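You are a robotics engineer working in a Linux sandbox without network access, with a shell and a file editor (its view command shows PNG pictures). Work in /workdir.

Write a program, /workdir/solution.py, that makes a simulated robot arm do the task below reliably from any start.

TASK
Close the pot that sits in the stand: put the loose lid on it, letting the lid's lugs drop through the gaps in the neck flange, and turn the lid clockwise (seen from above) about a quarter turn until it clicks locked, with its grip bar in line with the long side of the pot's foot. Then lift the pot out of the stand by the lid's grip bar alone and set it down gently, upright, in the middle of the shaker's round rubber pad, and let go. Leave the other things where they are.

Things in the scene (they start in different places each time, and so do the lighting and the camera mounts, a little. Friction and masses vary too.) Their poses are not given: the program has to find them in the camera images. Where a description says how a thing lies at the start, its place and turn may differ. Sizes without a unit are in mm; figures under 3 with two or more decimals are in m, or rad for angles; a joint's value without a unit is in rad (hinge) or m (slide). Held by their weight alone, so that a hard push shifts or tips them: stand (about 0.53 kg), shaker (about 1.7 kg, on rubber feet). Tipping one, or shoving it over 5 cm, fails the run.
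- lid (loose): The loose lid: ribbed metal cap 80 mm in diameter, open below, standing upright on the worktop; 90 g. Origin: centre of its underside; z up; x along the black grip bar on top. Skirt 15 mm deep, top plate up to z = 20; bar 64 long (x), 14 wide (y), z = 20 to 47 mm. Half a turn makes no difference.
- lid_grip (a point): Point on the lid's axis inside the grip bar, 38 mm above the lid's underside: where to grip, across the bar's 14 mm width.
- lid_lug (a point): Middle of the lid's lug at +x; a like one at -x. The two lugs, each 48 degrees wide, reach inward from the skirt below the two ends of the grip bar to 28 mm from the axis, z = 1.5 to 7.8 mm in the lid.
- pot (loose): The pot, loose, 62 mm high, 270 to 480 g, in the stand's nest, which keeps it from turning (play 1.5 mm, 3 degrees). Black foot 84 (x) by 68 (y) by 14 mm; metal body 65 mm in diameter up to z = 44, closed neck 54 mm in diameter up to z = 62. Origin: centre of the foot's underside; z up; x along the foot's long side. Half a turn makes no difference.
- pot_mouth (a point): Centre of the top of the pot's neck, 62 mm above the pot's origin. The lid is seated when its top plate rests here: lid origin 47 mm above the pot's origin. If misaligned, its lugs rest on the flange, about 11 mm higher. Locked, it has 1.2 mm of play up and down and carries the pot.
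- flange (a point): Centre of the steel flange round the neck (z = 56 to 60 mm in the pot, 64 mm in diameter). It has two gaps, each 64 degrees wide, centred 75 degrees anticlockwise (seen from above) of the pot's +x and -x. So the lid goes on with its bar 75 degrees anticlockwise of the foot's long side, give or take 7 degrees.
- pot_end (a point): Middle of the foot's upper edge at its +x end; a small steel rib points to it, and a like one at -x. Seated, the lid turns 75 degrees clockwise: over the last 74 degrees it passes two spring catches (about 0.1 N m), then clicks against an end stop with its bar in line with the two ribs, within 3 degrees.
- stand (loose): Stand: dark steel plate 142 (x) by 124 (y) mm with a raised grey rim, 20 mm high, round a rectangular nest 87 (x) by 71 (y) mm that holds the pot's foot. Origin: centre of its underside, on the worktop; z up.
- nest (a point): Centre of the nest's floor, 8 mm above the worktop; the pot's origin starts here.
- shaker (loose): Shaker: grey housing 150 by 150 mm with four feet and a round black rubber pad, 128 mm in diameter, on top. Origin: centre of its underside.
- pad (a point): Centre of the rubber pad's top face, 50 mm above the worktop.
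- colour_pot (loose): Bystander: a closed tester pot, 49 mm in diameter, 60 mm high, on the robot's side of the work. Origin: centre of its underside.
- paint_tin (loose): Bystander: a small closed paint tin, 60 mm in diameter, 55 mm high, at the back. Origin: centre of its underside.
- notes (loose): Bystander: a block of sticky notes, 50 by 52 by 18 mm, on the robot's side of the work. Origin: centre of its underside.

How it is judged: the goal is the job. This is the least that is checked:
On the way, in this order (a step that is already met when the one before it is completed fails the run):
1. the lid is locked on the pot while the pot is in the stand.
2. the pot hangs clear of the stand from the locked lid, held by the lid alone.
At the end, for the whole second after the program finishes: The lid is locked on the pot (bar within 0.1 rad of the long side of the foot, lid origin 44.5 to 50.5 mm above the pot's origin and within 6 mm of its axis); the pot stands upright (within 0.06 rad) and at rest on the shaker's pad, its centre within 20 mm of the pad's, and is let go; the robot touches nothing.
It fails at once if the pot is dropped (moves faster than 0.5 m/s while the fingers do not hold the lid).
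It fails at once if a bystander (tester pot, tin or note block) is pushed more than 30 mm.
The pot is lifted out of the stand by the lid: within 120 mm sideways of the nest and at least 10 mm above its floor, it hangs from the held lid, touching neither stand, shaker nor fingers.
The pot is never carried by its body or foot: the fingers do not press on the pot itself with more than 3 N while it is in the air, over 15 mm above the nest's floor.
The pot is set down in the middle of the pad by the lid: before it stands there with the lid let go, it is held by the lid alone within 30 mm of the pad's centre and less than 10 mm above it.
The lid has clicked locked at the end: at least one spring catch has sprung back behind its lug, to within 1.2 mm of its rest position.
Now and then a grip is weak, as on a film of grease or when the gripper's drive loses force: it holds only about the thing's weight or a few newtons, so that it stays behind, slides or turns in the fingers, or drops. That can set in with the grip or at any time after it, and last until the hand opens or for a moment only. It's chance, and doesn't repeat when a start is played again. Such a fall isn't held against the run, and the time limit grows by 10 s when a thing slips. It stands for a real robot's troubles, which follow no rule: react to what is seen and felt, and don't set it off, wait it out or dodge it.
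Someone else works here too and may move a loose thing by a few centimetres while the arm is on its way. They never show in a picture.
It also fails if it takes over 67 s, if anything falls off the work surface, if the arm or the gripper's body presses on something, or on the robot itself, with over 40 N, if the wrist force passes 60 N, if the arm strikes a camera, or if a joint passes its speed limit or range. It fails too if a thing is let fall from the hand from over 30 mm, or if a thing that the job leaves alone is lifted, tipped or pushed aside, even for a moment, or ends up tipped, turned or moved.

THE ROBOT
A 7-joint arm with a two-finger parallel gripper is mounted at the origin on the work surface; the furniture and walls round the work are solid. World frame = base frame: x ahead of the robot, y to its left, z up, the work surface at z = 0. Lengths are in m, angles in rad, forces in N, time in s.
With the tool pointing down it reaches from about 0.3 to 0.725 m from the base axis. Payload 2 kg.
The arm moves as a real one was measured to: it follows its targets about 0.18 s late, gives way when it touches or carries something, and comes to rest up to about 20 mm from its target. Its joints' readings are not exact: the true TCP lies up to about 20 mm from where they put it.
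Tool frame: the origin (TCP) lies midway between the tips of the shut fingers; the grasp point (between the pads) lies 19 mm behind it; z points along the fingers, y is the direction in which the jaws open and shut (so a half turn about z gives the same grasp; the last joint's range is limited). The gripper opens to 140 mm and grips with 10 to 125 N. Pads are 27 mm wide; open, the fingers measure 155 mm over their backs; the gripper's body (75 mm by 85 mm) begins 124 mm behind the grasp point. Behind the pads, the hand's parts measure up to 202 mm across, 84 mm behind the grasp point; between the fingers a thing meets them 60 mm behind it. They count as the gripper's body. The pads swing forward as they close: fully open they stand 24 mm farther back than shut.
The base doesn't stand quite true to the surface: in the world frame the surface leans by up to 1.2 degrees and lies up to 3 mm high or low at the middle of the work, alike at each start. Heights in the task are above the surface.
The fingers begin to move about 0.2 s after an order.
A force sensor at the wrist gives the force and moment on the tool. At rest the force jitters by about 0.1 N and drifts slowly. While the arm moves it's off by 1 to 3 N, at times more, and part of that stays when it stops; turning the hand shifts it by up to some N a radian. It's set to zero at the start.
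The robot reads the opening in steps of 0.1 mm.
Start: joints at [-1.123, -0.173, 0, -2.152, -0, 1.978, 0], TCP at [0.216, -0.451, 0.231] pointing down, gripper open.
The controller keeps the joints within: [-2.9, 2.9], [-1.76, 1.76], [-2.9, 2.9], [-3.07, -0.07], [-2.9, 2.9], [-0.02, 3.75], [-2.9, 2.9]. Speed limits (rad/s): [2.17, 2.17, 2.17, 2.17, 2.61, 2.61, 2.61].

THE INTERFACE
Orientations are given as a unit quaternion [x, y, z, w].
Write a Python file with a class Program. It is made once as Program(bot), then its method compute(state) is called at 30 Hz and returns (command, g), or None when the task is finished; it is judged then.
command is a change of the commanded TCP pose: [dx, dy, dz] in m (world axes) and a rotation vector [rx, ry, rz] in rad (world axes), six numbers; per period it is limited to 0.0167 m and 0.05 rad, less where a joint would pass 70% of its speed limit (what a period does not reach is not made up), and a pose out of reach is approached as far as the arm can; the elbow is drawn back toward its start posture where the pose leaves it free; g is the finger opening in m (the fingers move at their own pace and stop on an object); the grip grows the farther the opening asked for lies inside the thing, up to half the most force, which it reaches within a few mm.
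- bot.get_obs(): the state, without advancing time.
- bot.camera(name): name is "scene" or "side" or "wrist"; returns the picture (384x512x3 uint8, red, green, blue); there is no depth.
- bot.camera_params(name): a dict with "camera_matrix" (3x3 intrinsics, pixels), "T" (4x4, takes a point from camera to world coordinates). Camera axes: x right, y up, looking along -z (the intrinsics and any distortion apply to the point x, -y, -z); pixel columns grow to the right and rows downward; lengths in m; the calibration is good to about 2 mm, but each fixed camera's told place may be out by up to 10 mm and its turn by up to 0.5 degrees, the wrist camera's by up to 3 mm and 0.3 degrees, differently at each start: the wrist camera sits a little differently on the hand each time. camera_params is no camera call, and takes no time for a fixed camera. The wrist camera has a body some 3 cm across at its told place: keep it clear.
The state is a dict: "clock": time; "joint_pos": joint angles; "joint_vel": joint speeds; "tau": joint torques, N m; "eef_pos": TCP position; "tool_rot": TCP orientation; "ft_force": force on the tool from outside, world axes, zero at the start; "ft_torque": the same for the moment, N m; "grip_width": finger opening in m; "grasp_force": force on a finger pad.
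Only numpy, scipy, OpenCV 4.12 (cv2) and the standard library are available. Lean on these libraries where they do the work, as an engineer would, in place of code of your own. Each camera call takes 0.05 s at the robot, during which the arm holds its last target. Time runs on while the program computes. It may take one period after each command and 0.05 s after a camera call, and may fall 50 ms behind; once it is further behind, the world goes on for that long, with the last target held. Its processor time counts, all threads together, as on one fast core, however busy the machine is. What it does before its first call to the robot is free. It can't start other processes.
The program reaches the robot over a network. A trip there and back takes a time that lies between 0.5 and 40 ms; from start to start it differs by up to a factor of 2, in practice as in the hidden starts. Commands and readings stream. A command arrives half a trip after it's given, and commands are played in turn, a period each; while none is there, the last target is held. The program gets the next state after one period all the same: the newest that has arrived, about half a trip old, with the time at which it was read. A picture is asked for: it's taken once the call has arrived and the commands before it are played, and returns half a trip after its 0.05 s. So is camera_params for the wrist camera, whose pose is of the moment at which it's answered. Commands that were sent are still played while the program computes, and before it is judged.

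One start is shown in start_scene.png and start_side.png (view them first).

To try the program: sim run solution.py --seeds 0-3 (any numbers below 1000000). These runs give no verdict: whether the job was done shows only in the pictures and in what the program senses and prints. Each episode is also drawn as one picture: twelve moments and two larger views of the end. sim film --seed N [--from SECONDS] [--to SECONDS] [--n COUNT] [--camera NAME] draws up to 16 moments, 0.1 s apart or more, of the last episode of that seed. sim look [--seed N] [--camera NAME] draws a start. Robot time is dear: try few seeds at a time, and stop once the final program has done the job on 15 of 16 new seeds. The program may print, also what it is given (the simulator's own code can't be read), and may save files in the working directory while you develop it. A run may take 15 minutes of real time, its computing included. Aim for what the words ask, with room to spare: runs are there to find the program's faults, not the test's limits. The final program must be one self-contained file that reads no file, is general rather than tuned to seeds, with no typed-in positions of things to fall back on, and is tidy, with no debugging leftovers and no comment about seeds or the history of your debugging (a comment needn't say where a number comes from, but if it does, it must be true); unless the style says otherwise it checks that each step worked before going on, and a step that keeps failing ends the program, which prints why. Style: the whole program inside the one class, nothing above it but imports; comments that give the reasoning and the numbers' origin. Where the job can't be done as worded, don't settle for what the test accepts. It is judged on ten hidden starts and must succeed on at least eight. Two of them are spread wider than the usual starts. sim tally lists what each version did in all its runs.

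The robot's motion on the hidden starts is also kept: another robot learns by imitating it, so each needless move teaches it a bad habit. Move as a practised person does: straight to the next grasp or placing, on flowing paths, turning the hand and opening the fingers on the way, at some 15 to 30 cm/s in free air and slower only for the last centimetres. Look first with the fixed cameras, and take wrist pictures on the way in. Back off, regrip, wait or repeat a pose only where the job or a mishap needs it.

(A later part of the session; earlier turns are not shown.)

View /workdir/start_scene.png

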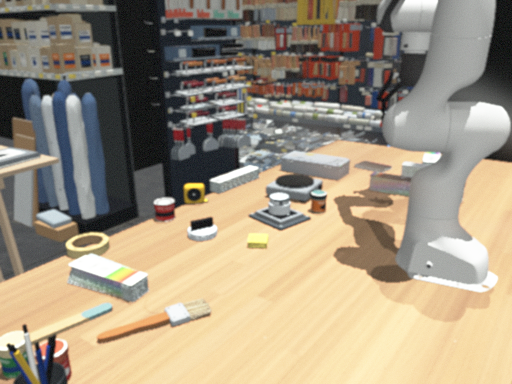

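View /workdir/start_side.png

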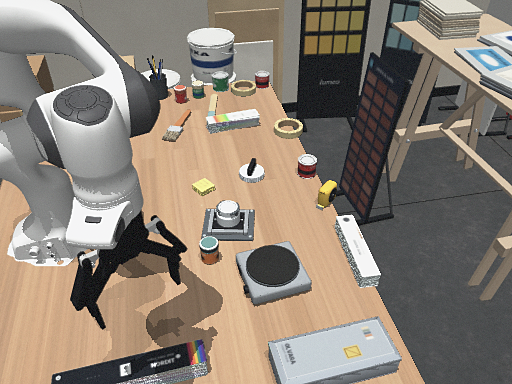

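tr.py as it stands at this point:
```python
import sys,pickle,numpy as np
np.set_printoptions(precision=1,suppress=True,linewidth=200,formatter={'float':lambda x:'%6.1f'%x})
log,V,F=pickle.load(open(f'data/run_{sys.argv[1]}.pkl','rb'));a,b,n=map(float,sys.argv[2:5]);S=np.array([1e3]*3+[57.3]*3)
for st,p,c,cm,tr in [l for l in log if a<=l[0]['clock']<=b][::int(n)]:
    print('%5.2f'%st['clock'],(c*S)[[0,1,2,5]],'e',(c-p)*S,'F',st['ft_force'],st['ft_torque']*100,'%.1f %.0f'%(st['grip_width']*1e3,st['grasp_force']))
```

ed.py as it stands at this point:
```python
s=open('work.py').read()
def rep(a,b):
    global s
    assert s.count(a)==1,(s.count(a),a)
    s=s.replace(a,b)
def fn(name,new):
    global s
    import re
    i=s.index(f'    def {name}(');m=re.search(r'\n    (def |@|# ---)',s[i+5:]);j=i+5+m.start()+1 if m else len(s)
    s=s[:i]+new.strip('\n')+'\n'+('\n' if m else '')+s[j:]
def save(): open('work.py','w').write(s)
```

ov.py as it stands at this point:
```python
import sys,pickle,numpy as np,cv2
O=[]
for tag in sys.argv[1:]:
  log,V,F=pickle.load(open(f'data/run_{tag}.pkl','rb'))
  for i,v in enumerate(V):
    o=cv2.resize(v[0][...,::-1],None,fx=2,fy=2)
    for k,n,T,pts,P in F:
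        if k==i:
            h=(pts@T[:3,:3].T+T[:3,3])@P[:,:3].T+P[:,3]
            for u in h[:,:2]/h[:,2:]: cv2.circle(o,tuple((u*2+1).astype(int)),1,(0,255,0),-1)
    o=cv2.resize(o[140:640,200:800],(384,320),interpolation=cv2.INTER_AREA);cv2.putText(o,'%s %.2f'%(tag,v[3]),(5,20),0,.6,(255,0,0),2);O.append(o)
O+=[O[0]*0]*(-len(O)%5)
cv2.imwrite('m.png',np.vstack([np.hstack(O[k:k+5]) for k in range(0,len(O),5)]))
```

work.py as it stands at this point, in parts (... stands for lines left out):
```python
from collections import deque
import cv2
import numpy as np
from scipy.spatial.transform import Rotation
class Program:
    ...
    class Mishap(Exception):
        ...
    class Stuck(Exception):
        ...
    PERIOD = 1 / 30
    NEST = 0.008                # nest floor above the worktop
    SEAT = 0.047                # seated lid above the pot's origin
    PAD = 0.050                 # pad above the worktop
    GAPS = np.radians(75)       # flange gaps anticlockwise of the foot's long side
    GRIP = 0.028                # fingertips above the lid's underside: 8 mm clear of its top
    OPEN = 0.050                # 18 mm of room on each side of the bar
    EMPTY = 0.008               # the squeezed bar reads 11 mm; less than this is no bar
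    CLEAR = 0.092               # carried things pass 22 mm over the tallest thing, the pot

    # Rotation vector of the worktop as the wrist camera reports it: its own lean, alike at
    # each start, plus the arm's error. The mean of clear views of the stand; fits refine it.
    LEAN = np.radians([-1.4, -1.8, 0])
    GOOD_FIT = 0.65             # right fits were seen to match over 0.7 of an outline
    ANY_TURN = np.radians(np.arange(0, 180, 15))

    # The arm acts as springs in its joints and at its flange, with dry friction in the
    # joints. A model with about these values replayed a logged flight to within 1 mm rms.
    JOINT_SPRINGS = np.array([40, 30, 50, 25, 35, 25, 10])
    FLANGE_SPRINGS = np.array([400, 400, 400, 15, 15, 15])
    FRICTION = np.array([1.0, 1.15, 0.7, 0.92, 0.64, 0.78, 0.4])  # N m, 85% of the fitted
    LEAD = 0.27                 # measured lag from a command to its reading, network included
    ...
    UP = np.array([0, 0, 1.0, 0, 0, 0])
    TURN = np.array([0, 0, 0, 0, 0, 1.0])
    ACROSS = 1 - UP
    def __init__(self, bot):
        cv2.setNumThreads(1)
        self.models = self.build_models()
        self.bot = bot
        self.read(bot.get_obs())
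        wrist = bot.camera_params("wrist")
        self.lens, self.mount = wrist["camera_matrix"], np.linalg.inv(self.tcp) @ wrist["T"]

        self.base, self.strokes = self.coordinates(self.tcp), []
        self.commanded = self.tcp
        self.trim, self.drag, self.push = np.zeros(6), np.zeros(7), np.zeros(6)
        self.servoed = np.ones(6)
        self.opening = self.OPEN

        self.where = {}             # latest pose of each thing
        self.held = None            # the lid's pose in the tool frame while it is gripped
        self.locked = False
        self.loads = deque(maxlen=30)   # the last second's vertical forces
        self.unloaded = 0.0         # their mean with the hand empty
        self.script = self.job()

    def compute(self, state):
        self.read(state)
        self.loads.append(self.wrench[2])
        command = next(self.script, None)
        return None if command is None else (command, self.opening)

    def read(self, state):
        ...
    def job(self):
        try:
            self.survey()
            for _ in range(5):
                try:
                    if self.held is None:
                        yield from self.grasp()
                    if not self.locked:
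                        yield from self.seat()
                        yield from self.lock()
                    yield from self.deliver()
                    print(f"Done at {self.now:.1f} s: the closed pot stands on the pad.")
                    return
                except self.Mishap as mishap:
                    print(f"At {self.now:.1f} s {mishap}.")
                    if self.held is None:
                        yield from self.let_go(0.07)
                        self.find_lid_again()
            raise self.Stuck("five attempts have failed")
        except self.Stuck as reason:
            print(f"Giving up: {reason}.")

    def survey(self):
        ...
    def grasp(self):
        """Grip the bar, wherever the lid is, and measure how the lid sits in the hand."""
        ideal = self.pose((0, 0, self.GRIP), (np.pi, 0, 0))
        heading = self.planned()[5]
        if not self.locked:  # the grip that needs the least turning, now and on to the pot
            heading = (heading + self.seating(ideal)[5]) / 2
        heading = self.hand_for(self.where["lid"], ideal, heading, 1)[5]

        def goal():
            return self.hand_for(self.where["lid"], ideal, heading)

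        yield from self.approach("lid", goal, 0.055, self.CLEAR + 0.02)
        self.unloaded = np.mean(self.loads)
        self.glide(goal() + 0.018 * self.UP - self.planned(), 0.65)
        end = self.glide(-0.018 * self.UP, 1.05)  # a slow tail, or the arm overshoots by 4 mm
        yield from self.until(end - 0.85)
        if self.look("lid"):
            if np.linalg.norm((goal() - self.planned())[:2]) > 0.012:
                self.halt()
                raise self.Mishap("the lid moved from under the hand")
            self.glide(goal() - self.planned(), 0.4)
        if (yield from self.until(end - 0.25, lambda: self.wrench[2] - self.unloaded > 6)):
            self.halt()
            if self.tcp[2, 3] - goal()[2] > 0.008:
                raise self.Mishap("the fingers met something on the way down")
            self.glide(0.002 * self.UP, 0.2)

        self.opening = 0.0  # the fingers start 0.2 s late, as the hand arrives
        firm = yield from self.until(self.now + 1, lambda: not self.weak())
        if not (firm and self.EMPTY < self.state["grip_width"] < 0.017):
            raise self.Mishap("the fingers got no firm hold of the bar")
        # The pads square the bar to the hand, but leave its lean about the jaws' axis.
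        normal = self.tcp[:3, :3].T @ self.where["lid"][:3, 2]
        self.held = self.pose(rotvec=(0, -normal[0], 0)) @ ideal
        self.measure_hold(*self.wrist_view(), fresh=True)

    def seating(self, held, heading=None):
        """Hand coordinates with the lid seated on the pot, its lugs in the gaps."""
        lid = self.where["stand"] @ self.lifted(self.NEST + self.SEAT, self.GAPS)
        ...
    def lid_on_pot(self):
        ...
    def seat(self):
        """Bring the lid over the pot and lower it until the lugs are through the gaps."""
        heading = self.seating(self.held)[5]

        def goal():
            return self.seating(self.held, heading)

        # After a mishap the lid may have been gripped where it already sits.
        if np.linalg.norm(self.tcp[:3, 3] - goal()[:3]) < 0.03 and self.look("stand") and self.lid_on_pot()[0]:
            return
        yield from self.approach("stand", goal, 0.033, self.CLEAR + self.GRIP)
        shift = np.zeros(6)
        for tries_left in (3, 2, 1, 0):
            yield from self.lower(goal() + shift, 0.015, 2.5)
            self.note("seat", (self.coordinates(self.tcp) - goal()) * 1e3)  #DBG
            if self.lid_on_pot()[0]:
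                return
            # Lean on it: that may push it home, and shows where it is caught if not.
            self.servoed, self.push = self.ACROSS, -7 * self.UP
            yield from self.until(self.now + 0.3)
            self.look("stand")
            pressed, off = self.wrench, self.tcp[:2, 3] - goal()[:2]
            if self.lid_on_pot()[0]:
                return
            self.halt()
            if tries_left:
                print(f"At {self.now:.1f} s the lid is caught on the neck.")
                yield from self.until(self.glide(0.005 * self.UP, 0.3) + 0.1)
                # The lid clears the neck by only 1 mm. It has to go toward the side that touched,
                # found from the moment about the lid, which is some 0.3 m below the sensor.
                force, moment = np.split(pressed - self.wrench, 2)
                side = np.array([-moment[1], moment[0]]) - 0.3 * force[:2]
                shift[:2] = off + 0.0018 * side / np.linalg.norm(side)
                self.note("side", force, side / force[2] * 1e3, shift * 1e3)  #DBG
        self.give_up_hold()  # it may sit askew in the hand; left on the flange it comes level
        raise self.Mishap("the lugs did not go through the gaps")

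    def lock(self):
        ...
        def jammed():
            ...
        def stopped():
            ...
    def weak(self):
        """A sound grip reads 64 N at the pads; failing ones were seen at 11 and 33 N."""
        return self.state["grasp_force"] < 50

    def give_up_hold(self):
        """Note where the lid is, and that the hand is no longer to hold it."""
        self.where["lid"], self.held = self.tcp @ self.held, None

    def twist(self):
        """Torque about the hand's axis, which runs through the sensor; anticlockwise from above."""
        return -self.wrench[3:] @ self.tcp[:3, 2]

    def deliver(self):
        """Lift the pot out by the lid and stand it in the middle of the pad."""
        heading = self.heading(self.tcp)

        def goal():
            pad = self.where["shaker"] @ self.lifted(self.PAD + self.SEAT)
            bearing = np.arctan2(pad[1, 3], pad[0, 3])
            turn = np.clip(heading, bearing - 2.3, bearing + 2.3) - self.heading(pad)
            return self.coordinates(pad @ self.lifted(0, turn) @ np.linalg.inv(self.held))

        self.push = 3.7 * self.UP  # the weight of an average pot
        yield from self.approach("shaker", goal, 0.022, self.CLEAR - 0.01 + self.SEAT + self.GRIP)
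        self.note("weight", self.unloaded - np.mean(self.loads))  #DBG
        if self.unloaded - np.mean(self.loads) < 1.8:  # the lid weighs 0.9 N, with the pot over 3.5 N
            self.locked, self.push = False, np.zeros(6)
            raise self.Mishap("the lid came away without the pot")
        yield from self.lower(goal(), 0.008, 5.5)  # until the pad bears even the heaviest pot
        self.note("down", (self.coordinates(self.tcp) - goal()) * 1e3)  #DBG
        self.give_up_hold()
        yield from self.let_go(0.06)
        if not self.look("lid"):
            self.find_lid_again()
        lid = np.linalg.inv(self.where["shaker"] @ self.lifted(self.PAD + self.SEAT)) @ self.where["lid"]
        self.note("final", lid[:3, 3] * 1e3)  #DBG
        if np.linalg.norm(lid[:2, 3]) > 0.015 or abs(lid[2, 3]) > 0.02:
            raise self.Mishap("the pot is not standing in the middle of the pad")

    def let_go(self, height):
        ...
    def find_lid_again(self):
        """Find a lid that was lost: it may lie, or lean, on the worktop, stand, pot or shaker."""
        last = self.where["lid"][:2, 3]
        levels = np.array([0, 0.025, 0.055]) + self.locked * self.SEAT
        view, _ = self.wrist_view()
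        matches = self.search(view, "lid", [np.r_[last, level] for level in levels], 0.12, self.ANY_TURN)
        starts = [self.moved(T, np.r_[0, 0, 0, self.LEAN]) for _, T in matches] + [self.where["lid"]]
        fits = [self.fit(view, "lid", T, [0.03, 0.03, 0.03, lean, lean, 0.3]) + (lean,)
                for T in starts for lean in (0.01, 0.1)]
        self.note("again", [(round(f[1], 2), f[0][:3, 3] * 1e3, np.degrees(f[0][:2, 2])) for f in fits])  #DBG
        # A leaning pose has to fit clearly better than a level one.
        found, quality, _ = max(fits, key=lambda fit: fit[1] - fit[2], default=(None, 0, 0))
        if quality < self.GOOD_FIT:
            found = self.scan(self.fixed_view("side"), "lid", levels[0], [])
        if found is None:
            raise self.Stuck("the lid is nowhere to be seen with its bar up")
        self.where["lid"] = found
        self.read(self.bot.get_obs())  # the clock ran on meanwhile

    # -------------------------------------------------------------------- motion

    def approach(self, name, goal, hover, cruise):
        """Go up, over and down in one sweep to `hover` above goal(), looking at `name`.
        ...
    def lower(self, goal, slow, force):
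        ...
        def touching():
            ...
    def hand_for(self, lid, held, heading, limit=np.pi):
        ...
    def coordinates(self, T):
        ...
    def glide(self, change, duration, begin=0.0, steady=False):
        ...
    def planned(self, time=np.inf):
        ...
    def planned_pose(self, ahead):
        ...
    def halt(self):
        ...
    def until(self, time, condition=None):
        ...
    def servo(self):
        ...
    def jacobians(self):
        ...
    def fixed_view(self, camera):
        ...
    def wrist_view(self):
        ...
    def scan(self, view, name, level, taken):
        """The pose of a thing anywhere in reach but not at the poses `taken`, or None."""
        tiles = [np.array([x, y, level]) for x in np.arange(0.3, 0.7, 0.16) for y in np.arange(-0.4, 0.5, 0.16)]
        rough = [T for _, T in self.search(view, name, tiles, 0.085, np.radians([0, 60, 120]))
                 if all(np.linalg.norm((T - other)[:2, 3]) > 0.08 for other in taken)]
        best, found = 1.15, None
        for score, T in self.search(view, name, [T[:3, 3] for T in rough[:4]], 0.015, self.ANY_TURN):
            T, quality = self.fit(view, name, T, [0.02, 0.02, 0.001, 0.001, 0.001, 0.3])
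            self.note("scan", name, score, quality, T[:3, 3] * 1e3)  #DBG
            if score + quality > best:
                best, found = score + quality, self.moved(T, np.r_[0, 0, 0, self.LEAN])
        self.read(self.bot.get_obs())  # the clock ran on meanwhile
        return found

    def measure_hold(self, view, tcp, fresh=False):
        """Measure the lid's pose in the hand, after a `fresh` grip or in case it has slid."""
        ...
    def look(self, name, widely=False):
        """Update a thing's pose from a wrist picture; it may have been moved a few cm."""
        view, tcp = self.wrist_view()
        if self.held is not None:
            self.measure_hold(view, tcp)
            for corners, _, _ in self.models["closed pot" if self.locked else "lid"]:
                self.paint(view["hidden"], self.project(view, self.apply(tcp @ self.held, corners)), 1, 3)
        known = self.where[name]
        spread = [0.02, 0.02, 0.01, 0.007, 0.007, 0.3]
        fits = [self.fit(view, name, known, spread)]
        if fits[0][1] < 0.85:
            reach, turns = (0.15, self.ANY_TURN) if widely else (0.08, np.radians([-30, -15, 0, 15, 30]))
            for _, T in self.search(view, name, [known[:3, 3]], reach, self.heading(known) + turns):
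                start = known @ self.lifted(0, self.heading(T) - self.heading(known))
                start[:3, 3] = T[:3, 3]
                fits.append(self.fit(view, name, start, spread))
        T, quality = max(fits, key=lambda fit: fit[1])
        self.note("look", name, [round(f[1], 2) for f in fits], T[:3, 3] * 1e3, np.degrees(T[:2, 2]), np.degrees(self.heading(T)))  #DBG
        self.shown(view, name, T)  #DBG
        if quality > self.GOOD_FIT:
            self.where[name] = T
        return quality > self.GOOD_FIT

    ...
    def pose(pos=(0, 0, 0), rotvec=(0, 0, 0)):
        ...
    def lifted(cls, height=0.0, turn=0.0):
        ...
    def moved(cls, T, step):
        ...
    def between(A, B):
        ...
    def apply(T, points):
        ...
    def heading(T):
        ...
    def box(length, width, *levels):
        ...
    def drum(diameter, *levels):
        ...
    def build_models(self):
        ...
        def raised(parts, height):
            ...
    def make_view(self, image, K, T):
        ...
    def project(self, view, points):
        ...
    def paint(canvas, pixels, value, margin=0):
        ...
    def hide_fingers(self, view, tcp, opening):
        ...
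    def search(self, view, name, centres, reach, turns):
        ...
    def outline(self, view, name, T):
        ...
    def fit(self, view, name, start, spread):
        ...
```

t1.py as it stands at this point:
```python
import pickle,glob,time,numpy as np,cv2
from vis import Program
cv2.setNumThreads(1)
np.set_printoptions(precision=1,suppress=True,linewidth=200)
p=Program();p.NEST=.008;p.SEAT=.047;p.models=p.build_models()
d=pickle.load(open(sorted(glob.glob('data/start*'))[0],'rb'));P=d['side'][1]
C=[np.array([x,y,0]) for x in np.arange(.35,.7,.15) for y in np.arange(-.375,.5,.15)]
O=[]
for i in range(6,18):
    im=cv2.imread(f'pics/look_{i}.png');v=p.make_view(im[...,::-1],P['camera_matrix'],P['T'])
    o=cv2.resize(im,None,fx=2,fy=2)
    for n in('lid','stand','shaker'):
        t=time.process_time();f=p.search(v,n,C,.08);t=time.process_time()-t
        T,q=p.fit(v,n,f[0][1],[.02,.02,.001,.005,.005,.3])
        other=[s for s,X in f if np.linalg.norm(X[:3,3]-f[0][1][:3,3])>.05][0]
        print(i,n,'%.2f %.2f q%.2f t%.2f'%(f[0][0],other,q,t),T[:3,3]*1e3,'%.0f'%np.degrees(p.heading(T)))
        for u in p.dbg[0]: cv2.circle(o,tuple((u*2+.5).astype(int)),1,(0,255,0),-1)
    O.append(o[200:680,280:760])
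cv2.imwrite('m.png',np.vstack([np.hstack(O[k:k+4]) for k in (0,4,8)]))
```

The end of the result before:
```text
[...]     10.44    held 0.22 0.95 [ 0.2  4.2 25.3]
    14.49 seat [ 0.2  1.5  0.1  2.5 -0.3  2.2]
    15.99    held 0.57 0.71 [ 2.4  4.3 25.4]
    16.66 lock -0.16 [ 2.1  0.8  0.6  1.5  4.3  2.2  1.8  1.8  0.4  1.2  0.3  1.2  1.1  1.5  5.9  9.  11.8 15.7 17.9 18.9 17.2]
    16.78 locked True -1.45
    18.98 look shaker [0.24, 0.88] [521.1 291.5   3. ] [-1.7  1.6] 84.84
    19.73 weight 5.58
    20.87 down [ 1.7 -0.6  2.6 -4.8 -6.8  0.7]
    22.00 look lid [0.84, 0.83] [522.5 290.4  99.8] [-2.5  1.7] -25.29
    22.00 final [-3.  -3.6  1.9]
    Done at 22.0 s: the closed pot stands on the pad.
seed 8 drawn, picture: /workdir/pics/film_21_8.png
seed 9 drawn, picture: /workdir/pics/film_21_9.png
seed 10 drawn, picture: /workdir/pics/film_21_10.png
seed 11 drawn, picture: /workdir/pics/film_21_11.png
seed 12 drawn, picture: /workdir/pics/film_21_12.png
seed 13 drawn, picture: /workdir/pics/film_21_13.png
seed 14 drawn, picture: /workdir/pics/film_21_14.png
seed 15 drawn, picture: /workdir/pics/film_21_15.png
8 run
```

```bash
cd /workdir; export OMP_NUM_THREADS=1; cat > t5.py <<'E'
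import pickle,sys,numpy as np,cv2
from work import Program
np.set_printoptions(precision=1,suppress=True,linewidth=200)
p=Program.__new__(Program);p.models=p.build_models();O=[]
for tag in sys.argv[1:]:
    log,V,F=pickle.load(open(f'data/run_{tag}.pkl','rb'));L=F[-1][2];im,K,T=V[-1][:3];v=p.make_view(im,K,T)
    L,q=p.fit(v,'lid',L,[.01,.01,.01,.005,.005,.1])
    if (L[:3,0]@(T[:3,3]-L[:3,3]))<0: L=L@p.lifted(0,np.pi)
    c=.0003;H=v['P']@L@np.array([[0,-c,.06],[-c,0,.048],[0,0,-.033],[0,0,1]])
    o=cv2.warpPerspective(im[...,::-1],H,(320,200),flags=cv2.INTER_CUBIC|cv2.WARP_INVERSE_MAP);o=cv2.convertScaleAbs(o,alpha=3)
    cv2.line(o,(0,40),(320,40),(0,255,0));cv2.putText(o,tag,(5,190),0,.6,(0,0,255),2);O.append(o)
O+=[O[0]*0]*(-len(O)%4)
cv2.imwrite('m2.png',np.vstack([np.hstack(O[k:k+4]) for k in range(0,len(O),4)]))
E
python3 t5.py $(grep tag o.txt|awk '{print $2}') 3316 2274 6909 2138; python3 ov.py 3075 2553; python3 -c "
import cv2,pickle,numpy as np
O=[]
for t in('3075','2553','7955'):
    log,V,F=pickle.load(open(f'data/run_{t}.pkl','rb'));i=[f[0] for f in F if f[1]=='stand']
    O.append(np.hstack([cv2.resize(V[k][0][110:280,150:330,::-1],None,fx=3,fy=3,interpolation=cv2.INTER_CUBIC) for k in(i[0]-1,i[2],i[3])]))
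cv2.imwrite('m.png',np.vstack(O))"; grep -E "seed|look stand|seat" o.txt | head -60; python3 tr.py 7139 14.7 16 2
```

View /workdir/m.png

View /workdir/m2.png

```text
seed 8: ran (23.52 s, 0.42 s of it while the program computed)
    8.41 look stand [0.14, 0.94] [439.4 134.8  -1.6] [-1.8  1.4] 12.18
    8.83 look stand [1.0] [440.1 135.   -0.4] [-1.8  1.3] 12.52
    9.16 look stand [0.99] [440.  134.9  -0.1] [-1.7  1.1] 12.51
    9.89 seat [-0.3 -0.6 14.3 -1.8  1.1  0.6]
    10.29 look stand [0.99] [439.3 135.3  -0.2] [-1.7  1. ] 12.53
    11.56 seat [ 2.4 -0.7 14.3 -0.9 -2.2  1.4]
    11.96 look stand [0.98] [439.2 135.5  -0.1] [-1.6  1. ] 12.52
    13.22 seat [ 2.4  1.7 13.1  0.  -0.4 -0.4]
    13.62 look stand [0.98] [439.4 135.5   0.2] [-1.6  0.9] 12.52
    15.32 seat [ 0.9  1.6  0.6 -0.7 -0.8  1.1]
    16.81 look stand [0.96] [439.  133.5  -0.7] [-1.4  1. ] 12.52
    17.53 look stand [0.97] [438.8 133.4  -0.6] [-1.2  1. ] 12.32
seed 9: ran (20.41 s, 0.41 s of it while the program computed)
    7.84 look stand [0.3] [531.7 222.2 -12.8] [-2.   1.2] 20.77
    8.22 look stand [0.25, 1.0] [544.  215.4   2.6] [-1.9  1.5] 12.34
    9.04 look stand [0.99] [544.5 214.    2.2] [-1.9  1.5] 12.04
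    10.41 seat [ 0.2  1.1 -1.1  1.1 -0.9  3.2]
    11.88 look stand [0.96] [542.9 215.2   1.4] [-1.6  1.5] 11.97
    12.77 look stand [0.96] [543.  215.2   1.2] [-1.5  1.4] 12.0
seed 10: ran (20.64 s, 0.41 s of it while the program computed)
    8.06 look stand [0.16, 0.97] [476.2 292.5  -0.1] [-1.6  1.4] 163.25
    8.55 look stand [0.98] [476.4 293.1  -2. ] [-1.7  1.3] 163.19
    8.91 look stand [0.98] [475.7 293.8  -2.4] [-1.6  1.2] 163.34
    10.28 seat [ 0.3  0.9  0.2  1.6 -1.3  0.7]
    11.78 look stand [0.97] [472.2 291.1  -2.5] [-1.5  1. ] 163.25
    12.51 look stand [0.95] [471.5 291.   -2.5] [-1.4  0.8] 163.35
seed 11: ran (19.26 s, 0.41 s of it while the program computed)
    6.75 look stand [0.9] [ 485.6 -120.    -2.2] [-1.7  1.3] 157.65
    7.12 look stand [0.99] [ 486.6 -124.     1.5] [-1.6  1.1] 157.63
    7.44 look stand [0.99] [ 486.7 -125.7    2. ] [-1.4  1.3] 157.74
    8.21 seat [ 0.4 -0.6 13.4  1.2 -0.7  0.9]
    8.58 look stand [0.98] [ 486.5 -124.6    2.1] [-1.1  1.2] 157.85
    10.32 seat [ 2.7 -0.1  0.2  1.1  0.9 -1.8]
    11.80 look stand [0.94] [ 487.6 -126.6    1.6] [-0.9  1.3] 157.15
    12.61 look stand [0.99] [ 487.9 -127.     1.7] [-0.7  1.3] 157.51
seed 12: ran (25.37 s, 0.49 s of it while the program computed)
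    13.12 look stand [0.17, 0.0] [594.1 281.5   4.1] [-1.7  1.5] 164.63
    13.50 look stand [0.35, 0.99] [622.1 274.4   5.4] [-1.8  1.3] 164.59
    14.32 look stand [0.99] [622.2 273.6   4.7] [-1.7  1.3] 164.44
    15.12 seat [ 0.6  0.2 11.5  0.6  0.2 -1.5]
    15.49 look stand [0.99] [621.2 273.9   4.8] [-1.6  1.2] 164.5
    16.98 look stand [0.99] [617.3 273.    4.8] [-1.6  1.2] 164.31
    17.76 look stand [0.99] [617.1 273.3   4.7] [-1.6  1.1] 164.46
seed 13: ran (20.1 s, 0.37 s of it while the program computed)
    8.32 look stand [0.26, 0.97] [590.7 211.8   3.8] [-1.7  1.4] 168.31
    8.74 look stand [1.0] [590.7 211.5   4.1] [-1.8  1.2] 168.3
    9.10 look stand [1.0] [590.6 211.7   3.7] [-1.8  1.2] 168.35
    10.40 seat [ 0.4  1.1  0.4  0.8 -2.  -2.1]
    11.90 look stand [0.97] [590.1 213.2   4.1] [-1.9  1. ] 168.27
    12.83 look stand [0.97] [590.3 213.3   4.1] [-1.9  0.9] 168.33
seed 14: ran (21.62 s, 0.38 s of it while the program computed)
    8.49 look stand [0.52, 0.97] [ 455.3 -355.2    6.9] [-1.7  1.7] 15.82
    8.88 look stand [0.98] [ 454.  -355.6    5.9] [-1.6  2.1] 15.7
    9.19 look stand [0.99] [ 453.6 -355.5    4.9] [-1.5  2. ] 15.79
    10.36 seat [-0.3  0.6  2.   2.8  1.6 -2. ]
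    11.84 look stand [1.0] [ 454.4 -356.1    5.2] [-1.4  2.1] 15.99
    12.95 look stand [0.99] [ 454.1 -356.5    5.2] [-1.2  2.1] 15.42
seed 15: ran (23.49 s, 0.52 s of it while the program computed)
    12.43 look stand [0.23, 0.99] [518.3 -65.4   3.1] [-1.8  1.4] 159.05
14.72 [ 618.6  277.2  113.9   59.4] e [   0.4    0.0   -2.0   -0.1   -0.0   -0.1] F [  -0.1    0.7   -0.6] [  -0.7   -5.5    1.0] 11.0 64
14.78 [ 618.6  277.6  111.0   59.3] e [   0.4    0.7   -1.5   -0.0   -0.1   -0.1] F [  -0.5    0.1   -0.3] [  -0.5   -5.1    0.3] 11.0 64
14.85 [ 618.6  277.8  107.7   59.3] e [   0.3    1.0   -1.2    0.0   -0.0   -0.1] F [  -0.5    0.1   -0.5] [  -0.1   -6.1    0.9] 11.0 64
14.92 [ 618.6  277.6  104.7   59.3] e [   0.3    1.0   -0.9    0.0   -0.0   -0.1] F [  -0.8   -0.2   -0.9] [  -1.3   -6.9    1.6] 11.0 64
14.98 [ 618.7  277.2  102.0   59.3] e [   0.3    0.7   -0.7    0.0    0.0   -0.1] F [  -0.5   -0.3   -1.2] [  -1.9   -6.6    1.3] 11.0 64
15.05 [ 618.8  276.7   99.9   59.3] e [   0.4    0.3   -0.8    0.0    0.0   -0.1] F [  -0.4   -0.3   -1.1] [  -2.4   -6.8    0.9] 11.0 64
15.12 [ 619.0  276.7   98.8   59.3] e [   0.6    0.2    0.0    0.0    0.0   -0.1] F [  -1.3   -0.4    3.3] [ -12.6   45.8    4.5] 11.0 64
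15.18 [ 619.0  276.9   98.8   59.3] e [   0.6    0.4   -0.0    0.1    0.0   -0.1] F [  -1.3   -0.5    4.6] [ -22.2   45.1    3.7] 11.0 64
15.25 [ 618.9  276.8   98.6   59.3] e [   0.5    0.4   -0.2    0.0    0.0   -0.1] F [  -0.7   -0.6    6.0] [ -24.5   28.9    3.6] 11.0 64
15.32 [ 618.9  276.8   98.5   59.3] e [   0.4    0.3   -0.3    0.0    0.0   -0.1] F [  -0.3   -0.4    6.4] [ -11.0   16.8    2.1] 11.0 64
15.38 [ 618.8  276.8   98.4   59.3] e [   0.4    0.3   -0.4    0.0    0.1   -0.1] F [  -0.9    0.4    1.0] [  14.1   32.6   -1.6] 11.0 64
15.53 [ 614.2  275.6   92.8   59.3] e [  -0.7   -0.1   -1.3   -0.0    0.1    0.0] F [   0.9    1.0   -0.6] [  35.0  -52.4    1.2] 11.0 64
15.59 [ 613.9  275.9   91.2   59.4] e [  -1.1    0.2   -3.0   -0.1    0.1    0.0] F [   1.2    1.5   -0.8] [  33.5  -66.2    1.3] 11.0 64
15.66 [ 613.2  276.0   89.5   59.4] e [  -1.8    0.3   -4.6   -0.1    0.2    0.0] F [   1.5    1.3    0.9] [  52.4  -85.0    1.5] 11.0 64
15.72 [ 612.3  275.8   87.1   59.3] e [  -2.6    0.1   -7.0   -0.1    0.4   -0.0] F [  -1.8    0.4   10.3] [  22.1    4.2    4.0] 11.0 65
15.79 [ 612.4  275.9   87.3   58.8] e [  -2.6    0.2   -6.9   -0.1    0.5   -0.5] F [   0.4    1.4    4.6] [  38.6  -41.2    6.3] 11.0 64
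15.86 [ 612.3  276.2   87.2   57.4] e [  -2.7    0.4   -7.0    0.0    0.5   -0.9] F [   0.2    1.0    5.1] [  38.9  -57.5    8.6] 11.0 65
15.93 [ 612.5  276.5   87.2   55.4] e [  -2.5    0.7   -7.0    0.0    0.4   -1.2] F [   0.2    1.1    5.6] [  34.2  -47.1   14.5] 11.0 64
15.99 [ 612.9  276.9   87.2   52.8] e [  -2.2    1.1   -7.0    0.0    0.4   -1.2] F [   0.4    1.3    5.6] [  23.4  -40.8   14.1] 11.0 64
```

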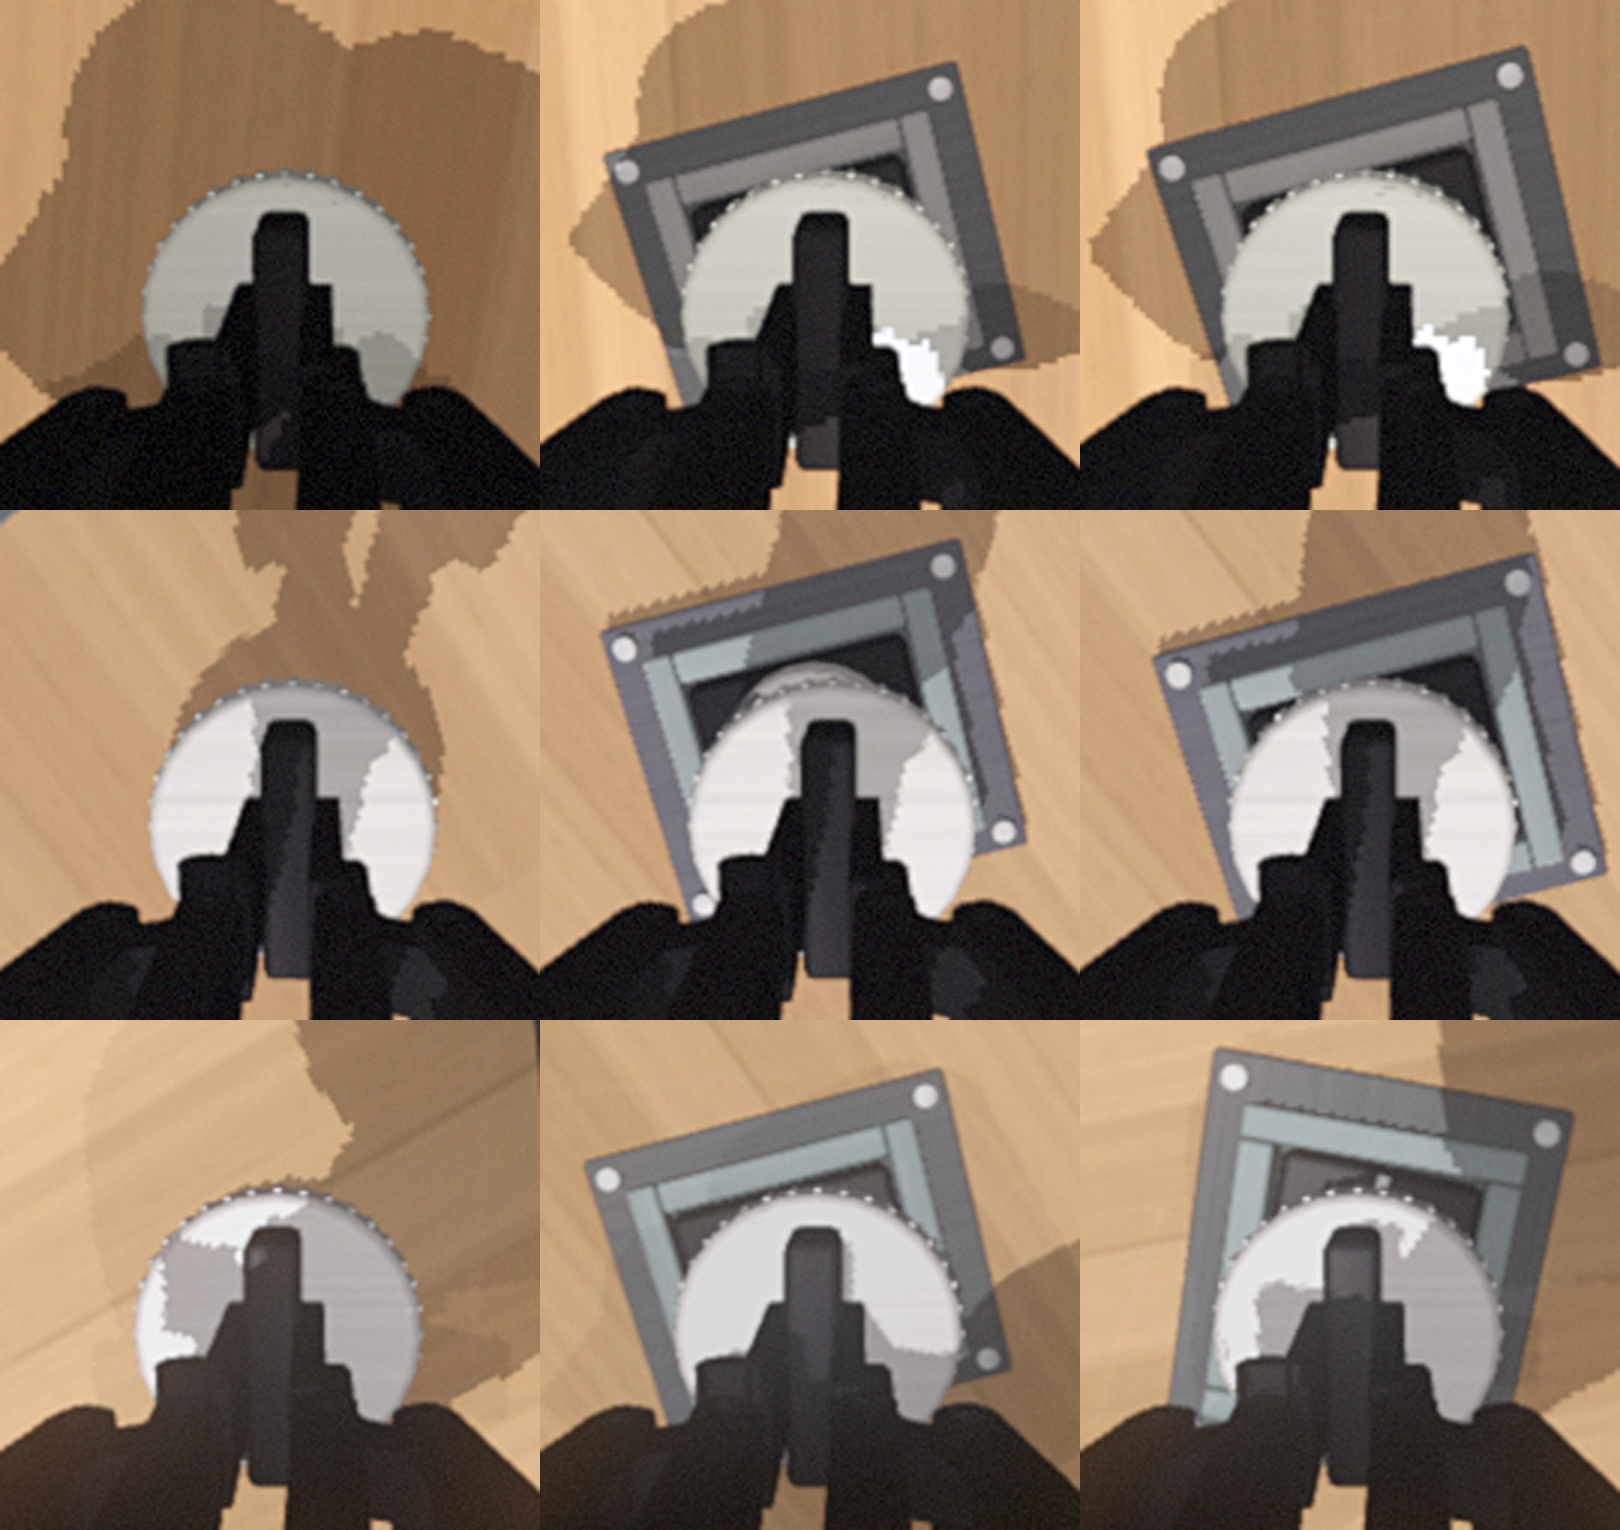

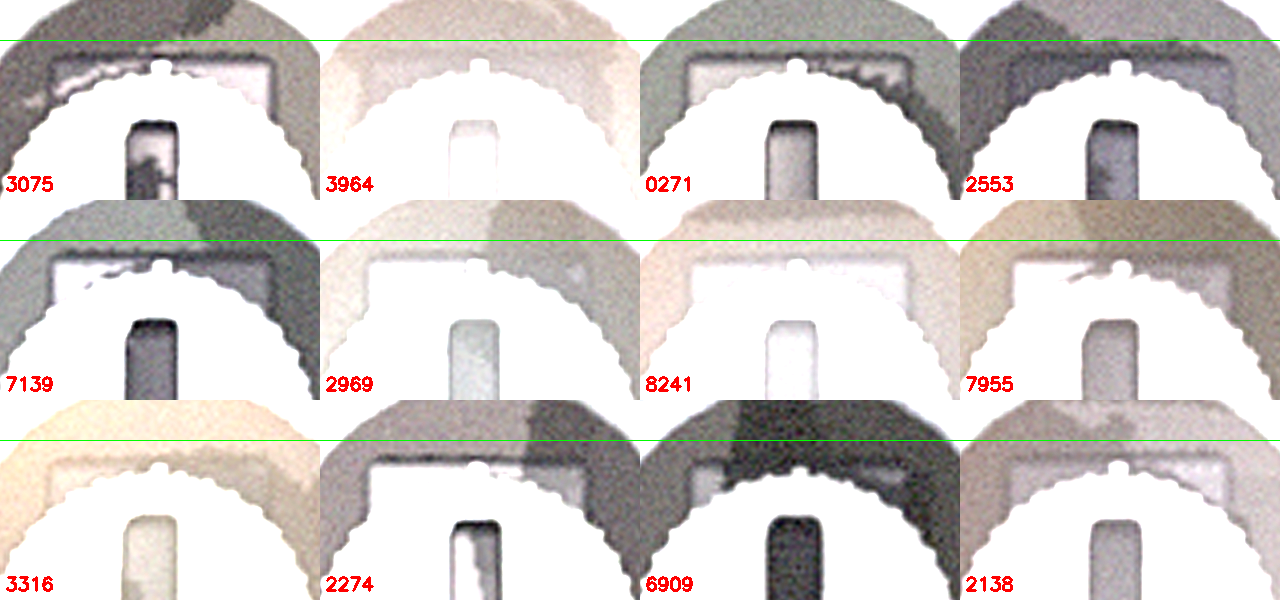

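```bash
cd /workdir; export OMP_NUM_THREADS=1; python3 - <<'E'
from ed import *
import ed
fn('survey','''
    def survey(self, names):
        """Find things with the side camera, or with the scene camera if that is unsure."""
        side = self.fixed_view("side")
        for name in names:
            score, found = self.scan(side, name)
            if score < 1.45:  # look-alikes were seen to score up to 1.4 of the possible 2
                score, found = max((score, found), self.scan(self.fixed_view("scene"), name),
                                   key=lambda match: match[0])
            if score < 1.2:
                raise self.Stuck(f"neither fixed camera shows the {name} upright")
            self.where[name] = self.moved(found, self.LEAN)
        self.read(self.bot.get_obs())  # the clock ran on meanwhile
''')
rep("self.survey()",'self.survey(["shaker", "stand", "lid"])  # the most distinctive first')
fn('scan','''
    def scan(self, view, name):
        """The best (score, pose) for a thing anywhere in reach, away from the other things."""
        level = self.SEAT if name == "lid" and self.locked else 0
        tiles = [np.array([x, y, level]) for x in np.arange(0.33, 0.7, 0.16) for y in np.arange(-0.4, 0.5, 0.16)]
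        others = [T for other, T in self.where.items() if other != name]
        rough = [T[:3, 3] for _, T in self.search(view, name, tiles, 0.085, self.ANY_TURN[::4])
                 if all(np.linalg.norm((T - other)[:2, 3]) > 0.08 for other in others)]
        matches = [(0, None)]
        for score, T in self.search(view, name, rough[:5], 0.015, self.ANY_TURN):
            T, quality = self.fit(view, name, T, [0.02, 0.02, 0.001, 0.001, 0.001, 0.3])
            matches.append((score + quality, T))
        self.note("found", name, [round(m[0], 2) for m in matches])  #DBG
        return max(matches, key=lambda match: match[0])
''')
rep("LEAN = np.radians([-1.4, -1.8, 0])","LEAN = np.radians([0, 0, 0, -1.4, -1.8, 0])")
rep("np.r_[0, 0, 0, self.LEAN]","self.LEAN")
rep(", default=(None, 0, 0))",")")
rep('''        if quality < self.GOOD_FIT:
            found = self.scan(self.fixed_view("side"), "lid", levels[0], [])
        if found is None:
            raise self.Stuck("the lid is nowhere to be seen with its bar up")
        self.where["lid"] = found
        self.read(self.bot.get_obs())  # the clock ran on meanwhile
''','''        self.read(self.bot.get_obs())  # the clock ran on meanwhile
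        if quality > self.GOOD_FIT:
            self.where["lid"] = found
        else:
            self.survey(["lid"])
''')
rep('''        if self.held is None:
            raise self.Mishap(f"the {name} was not under the hand")
        raise self.Stuck(f"the wrist camera does not find the {name}")
''','''        if self.held is not None:
            self.survey([name])
        raise self.Mishap(f"the {name} was not under the hand")
''')
rep('''        self.measure_hold(*self.wrist_view(), fresh=True)
''','''        self.measure_hold(*self.wrist_view(), fresh=True)
        # The jaws centre the bar, so any sideways offset seen is the camera mount's error.
        self.mount[1, 3] -= self.held[1, 3]
        self.held[1, 3] = 0
''')
rep('''        shift = np.zeros(6)
''','''        # Seated lids were measured to lie on average 1 mm farther from the camera than aimed.
        shift = np.r_[0.001 * self.tcp[:2, 0], 0, 0, 0, 0]
''')
rep("in (3, 2, 1, 0):","in reversed(range(5)):")
rep("self.loads = deque(maxlen=30)   # the last second's vertical forces","self.felt = deque(maxlen=30)  # the last second's wrenches")
rep("# their mean with the hand empty","# mean vertical force with the hand empty")
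rep("self.loads.append(self.wrench[2])","self.felt.append(self.wrench)")
ed.s=ed.s.replace("np.mean(self.loads)","self.mean_wrench(30)[2]")
rep("pressed, off = self.wrench,","pressed, off = self.mean_wrench(3),")
rep("pressed - self.wrench, 2","pressed - self.mean_wrench(4), 2")
rep('''    def twist(self):''','''    def mean_wrench(self, periods):
        return np.mean(list(self.felt)[-periods:], axis=0)

    def twist(self):''')
rep('''    Units are''' if 0 else "        self.where = {}             # latest pose of each thing","        self.where = {}             # pose of each thing when it was last seen or let go")
save()
E
cat > t6.py <<'E'
import pickle,glob,numpy as np
from work import Program
np.set_printoptions(precision=1,suppress=True)
p=Program.__new__(Program);p.models=p.build_models();p.locked=False;p.note=print
for f in sorted(glob.glob('data/start*')):
    d=pickle.load(open(f,'rb'))
    for c in('side','scene'):
        v=p.make_view(d[c][0],d[c][1]['camera_matrix'],d[c][1]['T']);p.where={}
        for n in('shaker','stand','lid'):
            s,T=p.scan(v,n);p.where[n]=T;print('   ',c,T[:3,3]*1e3,np.degrees(p.heading(T)).round())
E
python3 t6.py
cat > inj.txt <<'E'
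B2=Program
class Program(B2):
    fired=None
    def compute(s,st):
        r=super().compute(st)
        if r is None: return r
        if s.fired is None and s.locked and s.held is not None and np.linalg.norm((s.tcp-s.where['stand'])[:2,3])>(.003 if int(s.tag)%2 else .12): s.fired=s.now; print('INJECT',s.now)
        if s.fired and s.now<s.fired+.3: return r[0],.0142
        return r
E
cat work.py wrap.txt inj.txt > dev_inject.py; sim run dev_inject.py --seeds 9-10 > o.txt;  grep -v "look.*\(0\.9[0-9]*\|1\.0\)\] \[" o.txt | cut -c1-700
```

```text
found shaker [0, 1.7, 1.69, 0.97, 1.01, 0.95]
    side [443.2 240.3  -0.1] 87.0
found stand [0, 1.9, 1.9, 1.19, 1.13, 0.92]
    side [ 428.4 -257.4   -0.5] 21.0
found lid [0, 1.94, 1.13, 0.96, 1.06, 1.11]
    side [617.   47.2  -0.1] 160.0
found shaker [0, 1.47, 1.47, 1.43, 1.04, 1.1]
    scene [433.1 278.9  -0.3] 91.0
found stand [0, 1.48, 1.45, 1.06, 1.1, 1.0]
    scene [ 421.1 -228.9   -0.3] 17.0
found lid [0, 1.85, 0.85, 1.06, 0.93, 1.13]
    scene [611.9  64.9  -0. ] 152.0
found shaker [0, 1.66, 1.64, 1.6, 1.3, 1.16]
    side [ 529.1 -279.7   -0.1] 96.0
found stand [0, 1.9, 1.9, 1.12, 1.17, 0.99]
    side [561.9 261.6  -0.2] 159.0
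found lid [0, 1.93, 1.93, 1.21, 0.93, 0.99]
    side [560. -56.  -0.] 90.0
found shaker [0, 1.82, 1.8, 1.07, 1.04, 1.1]
    scene [ 514.6 -270.4   -0.1] 101.0
found stand [0, 1.61, 1.61, 1.17, 0.94, 0.92]
    scene [551.7 266.8  -0.2] 156.0
found lid [0, 1.84, 1.83, 0.84, 0.96, 1.09]
    scene [550.3 -58.9  -0. ] 98.0
seed 9: ran (25.48 s, 0.44 s of it while the program computed)
  peaks (forces smoothed over 0.04 s; joint_speed as a share of its limit): {'wrist_N': 11.35, 'joint_speed': 0.49}; upsets: ['lid was moved 22 mm at 2.4 s']
  printed:
    tag 3964
    0.02 found shaker [0, 1.59, 1.57, 1.17, 0.82, 1.02]
    0.02 found stand [0, 1.85, 1.11, 1.12, 1.04, 0.83]
    0.02 found lid [0, 1.8, 0.97, 1.1, 1.12, 0.93]
    7.83 look stand [0.1] [516.6 226.4   3.9] [-1.7  1.5] 11.83
    10.40 seat [ 0.1  1.4 -1.   0.5 -0.5  3.3]
    12.64 lock -1.39 [ 4.7  4.9  3.9  4.5  6.3  4.7  4.2  3.8  4.   3.2  3.2  3.2  2.9  2.9  3.2  3.7  3.2  3.7  3.6  4.7  6.8  8.4  9.4 11.1]
    12.76 locked True -2.39
    INJECT 14.3583
    At 14.9 s the lid slipped out of the fingers.
    16.04 again [(0.92, array([537.5,  -3.6,  50.8]), array([-1.7,  1.8])), (0.91, array([537.8,  -3.2,  46.7]), array([-0.9,  3.3])), (0.91, array([537.3,  -3.8,  51.6]), array([-1.7,  1.8])), (0.89, array([537.8,  -3.2,  47. ]), array([-0.6,  3.2])), (0.87, array([536.7,  -4.7,  56.3]), array([-2.1,  1.2])), (0.94, array([537.8,  -3.5,  47.9]), array([-1.6,  3.1])), (0.23, array([532. , -51.8, 114.8]), array([-2.9,  2. ])), (0.22, array([531.3, -51.7, 114.7]), array([-0.8,  1.7]))]
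    20.92 look shaker [0.26, 0.87] [ 526.4 -348.4    9.5] [-1.8  1.2] 101.42
    21.71 weight 4.58
    22.91 down [ 1.3  0.1 -0.2  0.8 -2.6  1.9]
    24.02 final [-1.2 -0.7 -2.1]
    Done at 24.0 s: the closed pot stands on the pad.
seed 10: ran (25.4 s, 0.53 s of it while the program computed)
  peaks (forces smoothed over 0.04 s; joint_speed as a share of its limit): {'wrist_N': 12.58, 'joint_speed': 0.49}
  printed:
    tag 0271
    0.03 found shaker [0, 1.68, 1.68, 1.07, 0.86, 1.07]
    0.03 found stand [0, 1.85, 1.84, 1.24, 1.2, 1.0]
    0.03 found lid [0, 1.81, 1.19, 1.0, 1.13, 1.06]
    5.46    held 0.25 0.95 [-1.4  3.4 26.5]
    10.20 seat [0.3 1.5 0.3 1.2 0.1 0.5]
    12.30 lock -0.09 [ 5.1  3.9  2.8  4.   6.5  3.9  3.3  3.9  4.3  3.4  3.1  3.5  4.5  3.4  3.5  5.8 10.  14.1 17.1]
    12.43 locked True -1.18
    INJECT 13.0667
    At 13.7 s the lid slipped out of the fingers.
    14.82 again [(0.96, array([482.7, 275.5,  62.4]), array([-1.5,  1.7])), (0.97, array([482.5, 275.4,  61.9]), array([-0.1,  1.8])), (0.96, array([482.7, 275.5,  62.2]), array([-1.5,  1.7])), (0.96, array([482.6, 275.4,  61.8]), array([-0.1,  1.8])), (0.96, array([482.6, 275.5,  62.6]), array([-1.5,  1.7])), (0.94, array([482.5, 275.5,  62.3]), array([-0.5,  1.5])), (0.11, array([485.7, 252.5, 106.5]), array([-3.1,  2.2])), (0.13, array([486.1, 250.5, 107.7]), array([-2.8,  4.8]))]
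    17.59    held 0.54 0.9 [-1.3 -0.1 28.1]
    20.92 look shaker [0.21, 0.81] [ 494.6 -347.     5.8] [-1.7  1.3] 99.08
    21.44 look shaker [0.79, 0.79] [ 493.  -345.8    6.5] [-1.7  1.3] 99.07
    21.77 look shaker [0.83, 0.83] [ 492.6 -346.8    5.2] [-1.5  1.2] 99.08
    21.77 weight 5.13
    22.77 down [ 1.1 -0.5  3.3  2.4 -1.7 -2.7]
    23.91 final [-2.9  0.  -2.2]
    Done at 23.9 s: the closed pot stands on the pad.
seed 9 drawn, picture: /workdir/pics/film_23_9.png
seed 10 drawn, picture: /workdir/pics/film_23_10.png
2 run
```

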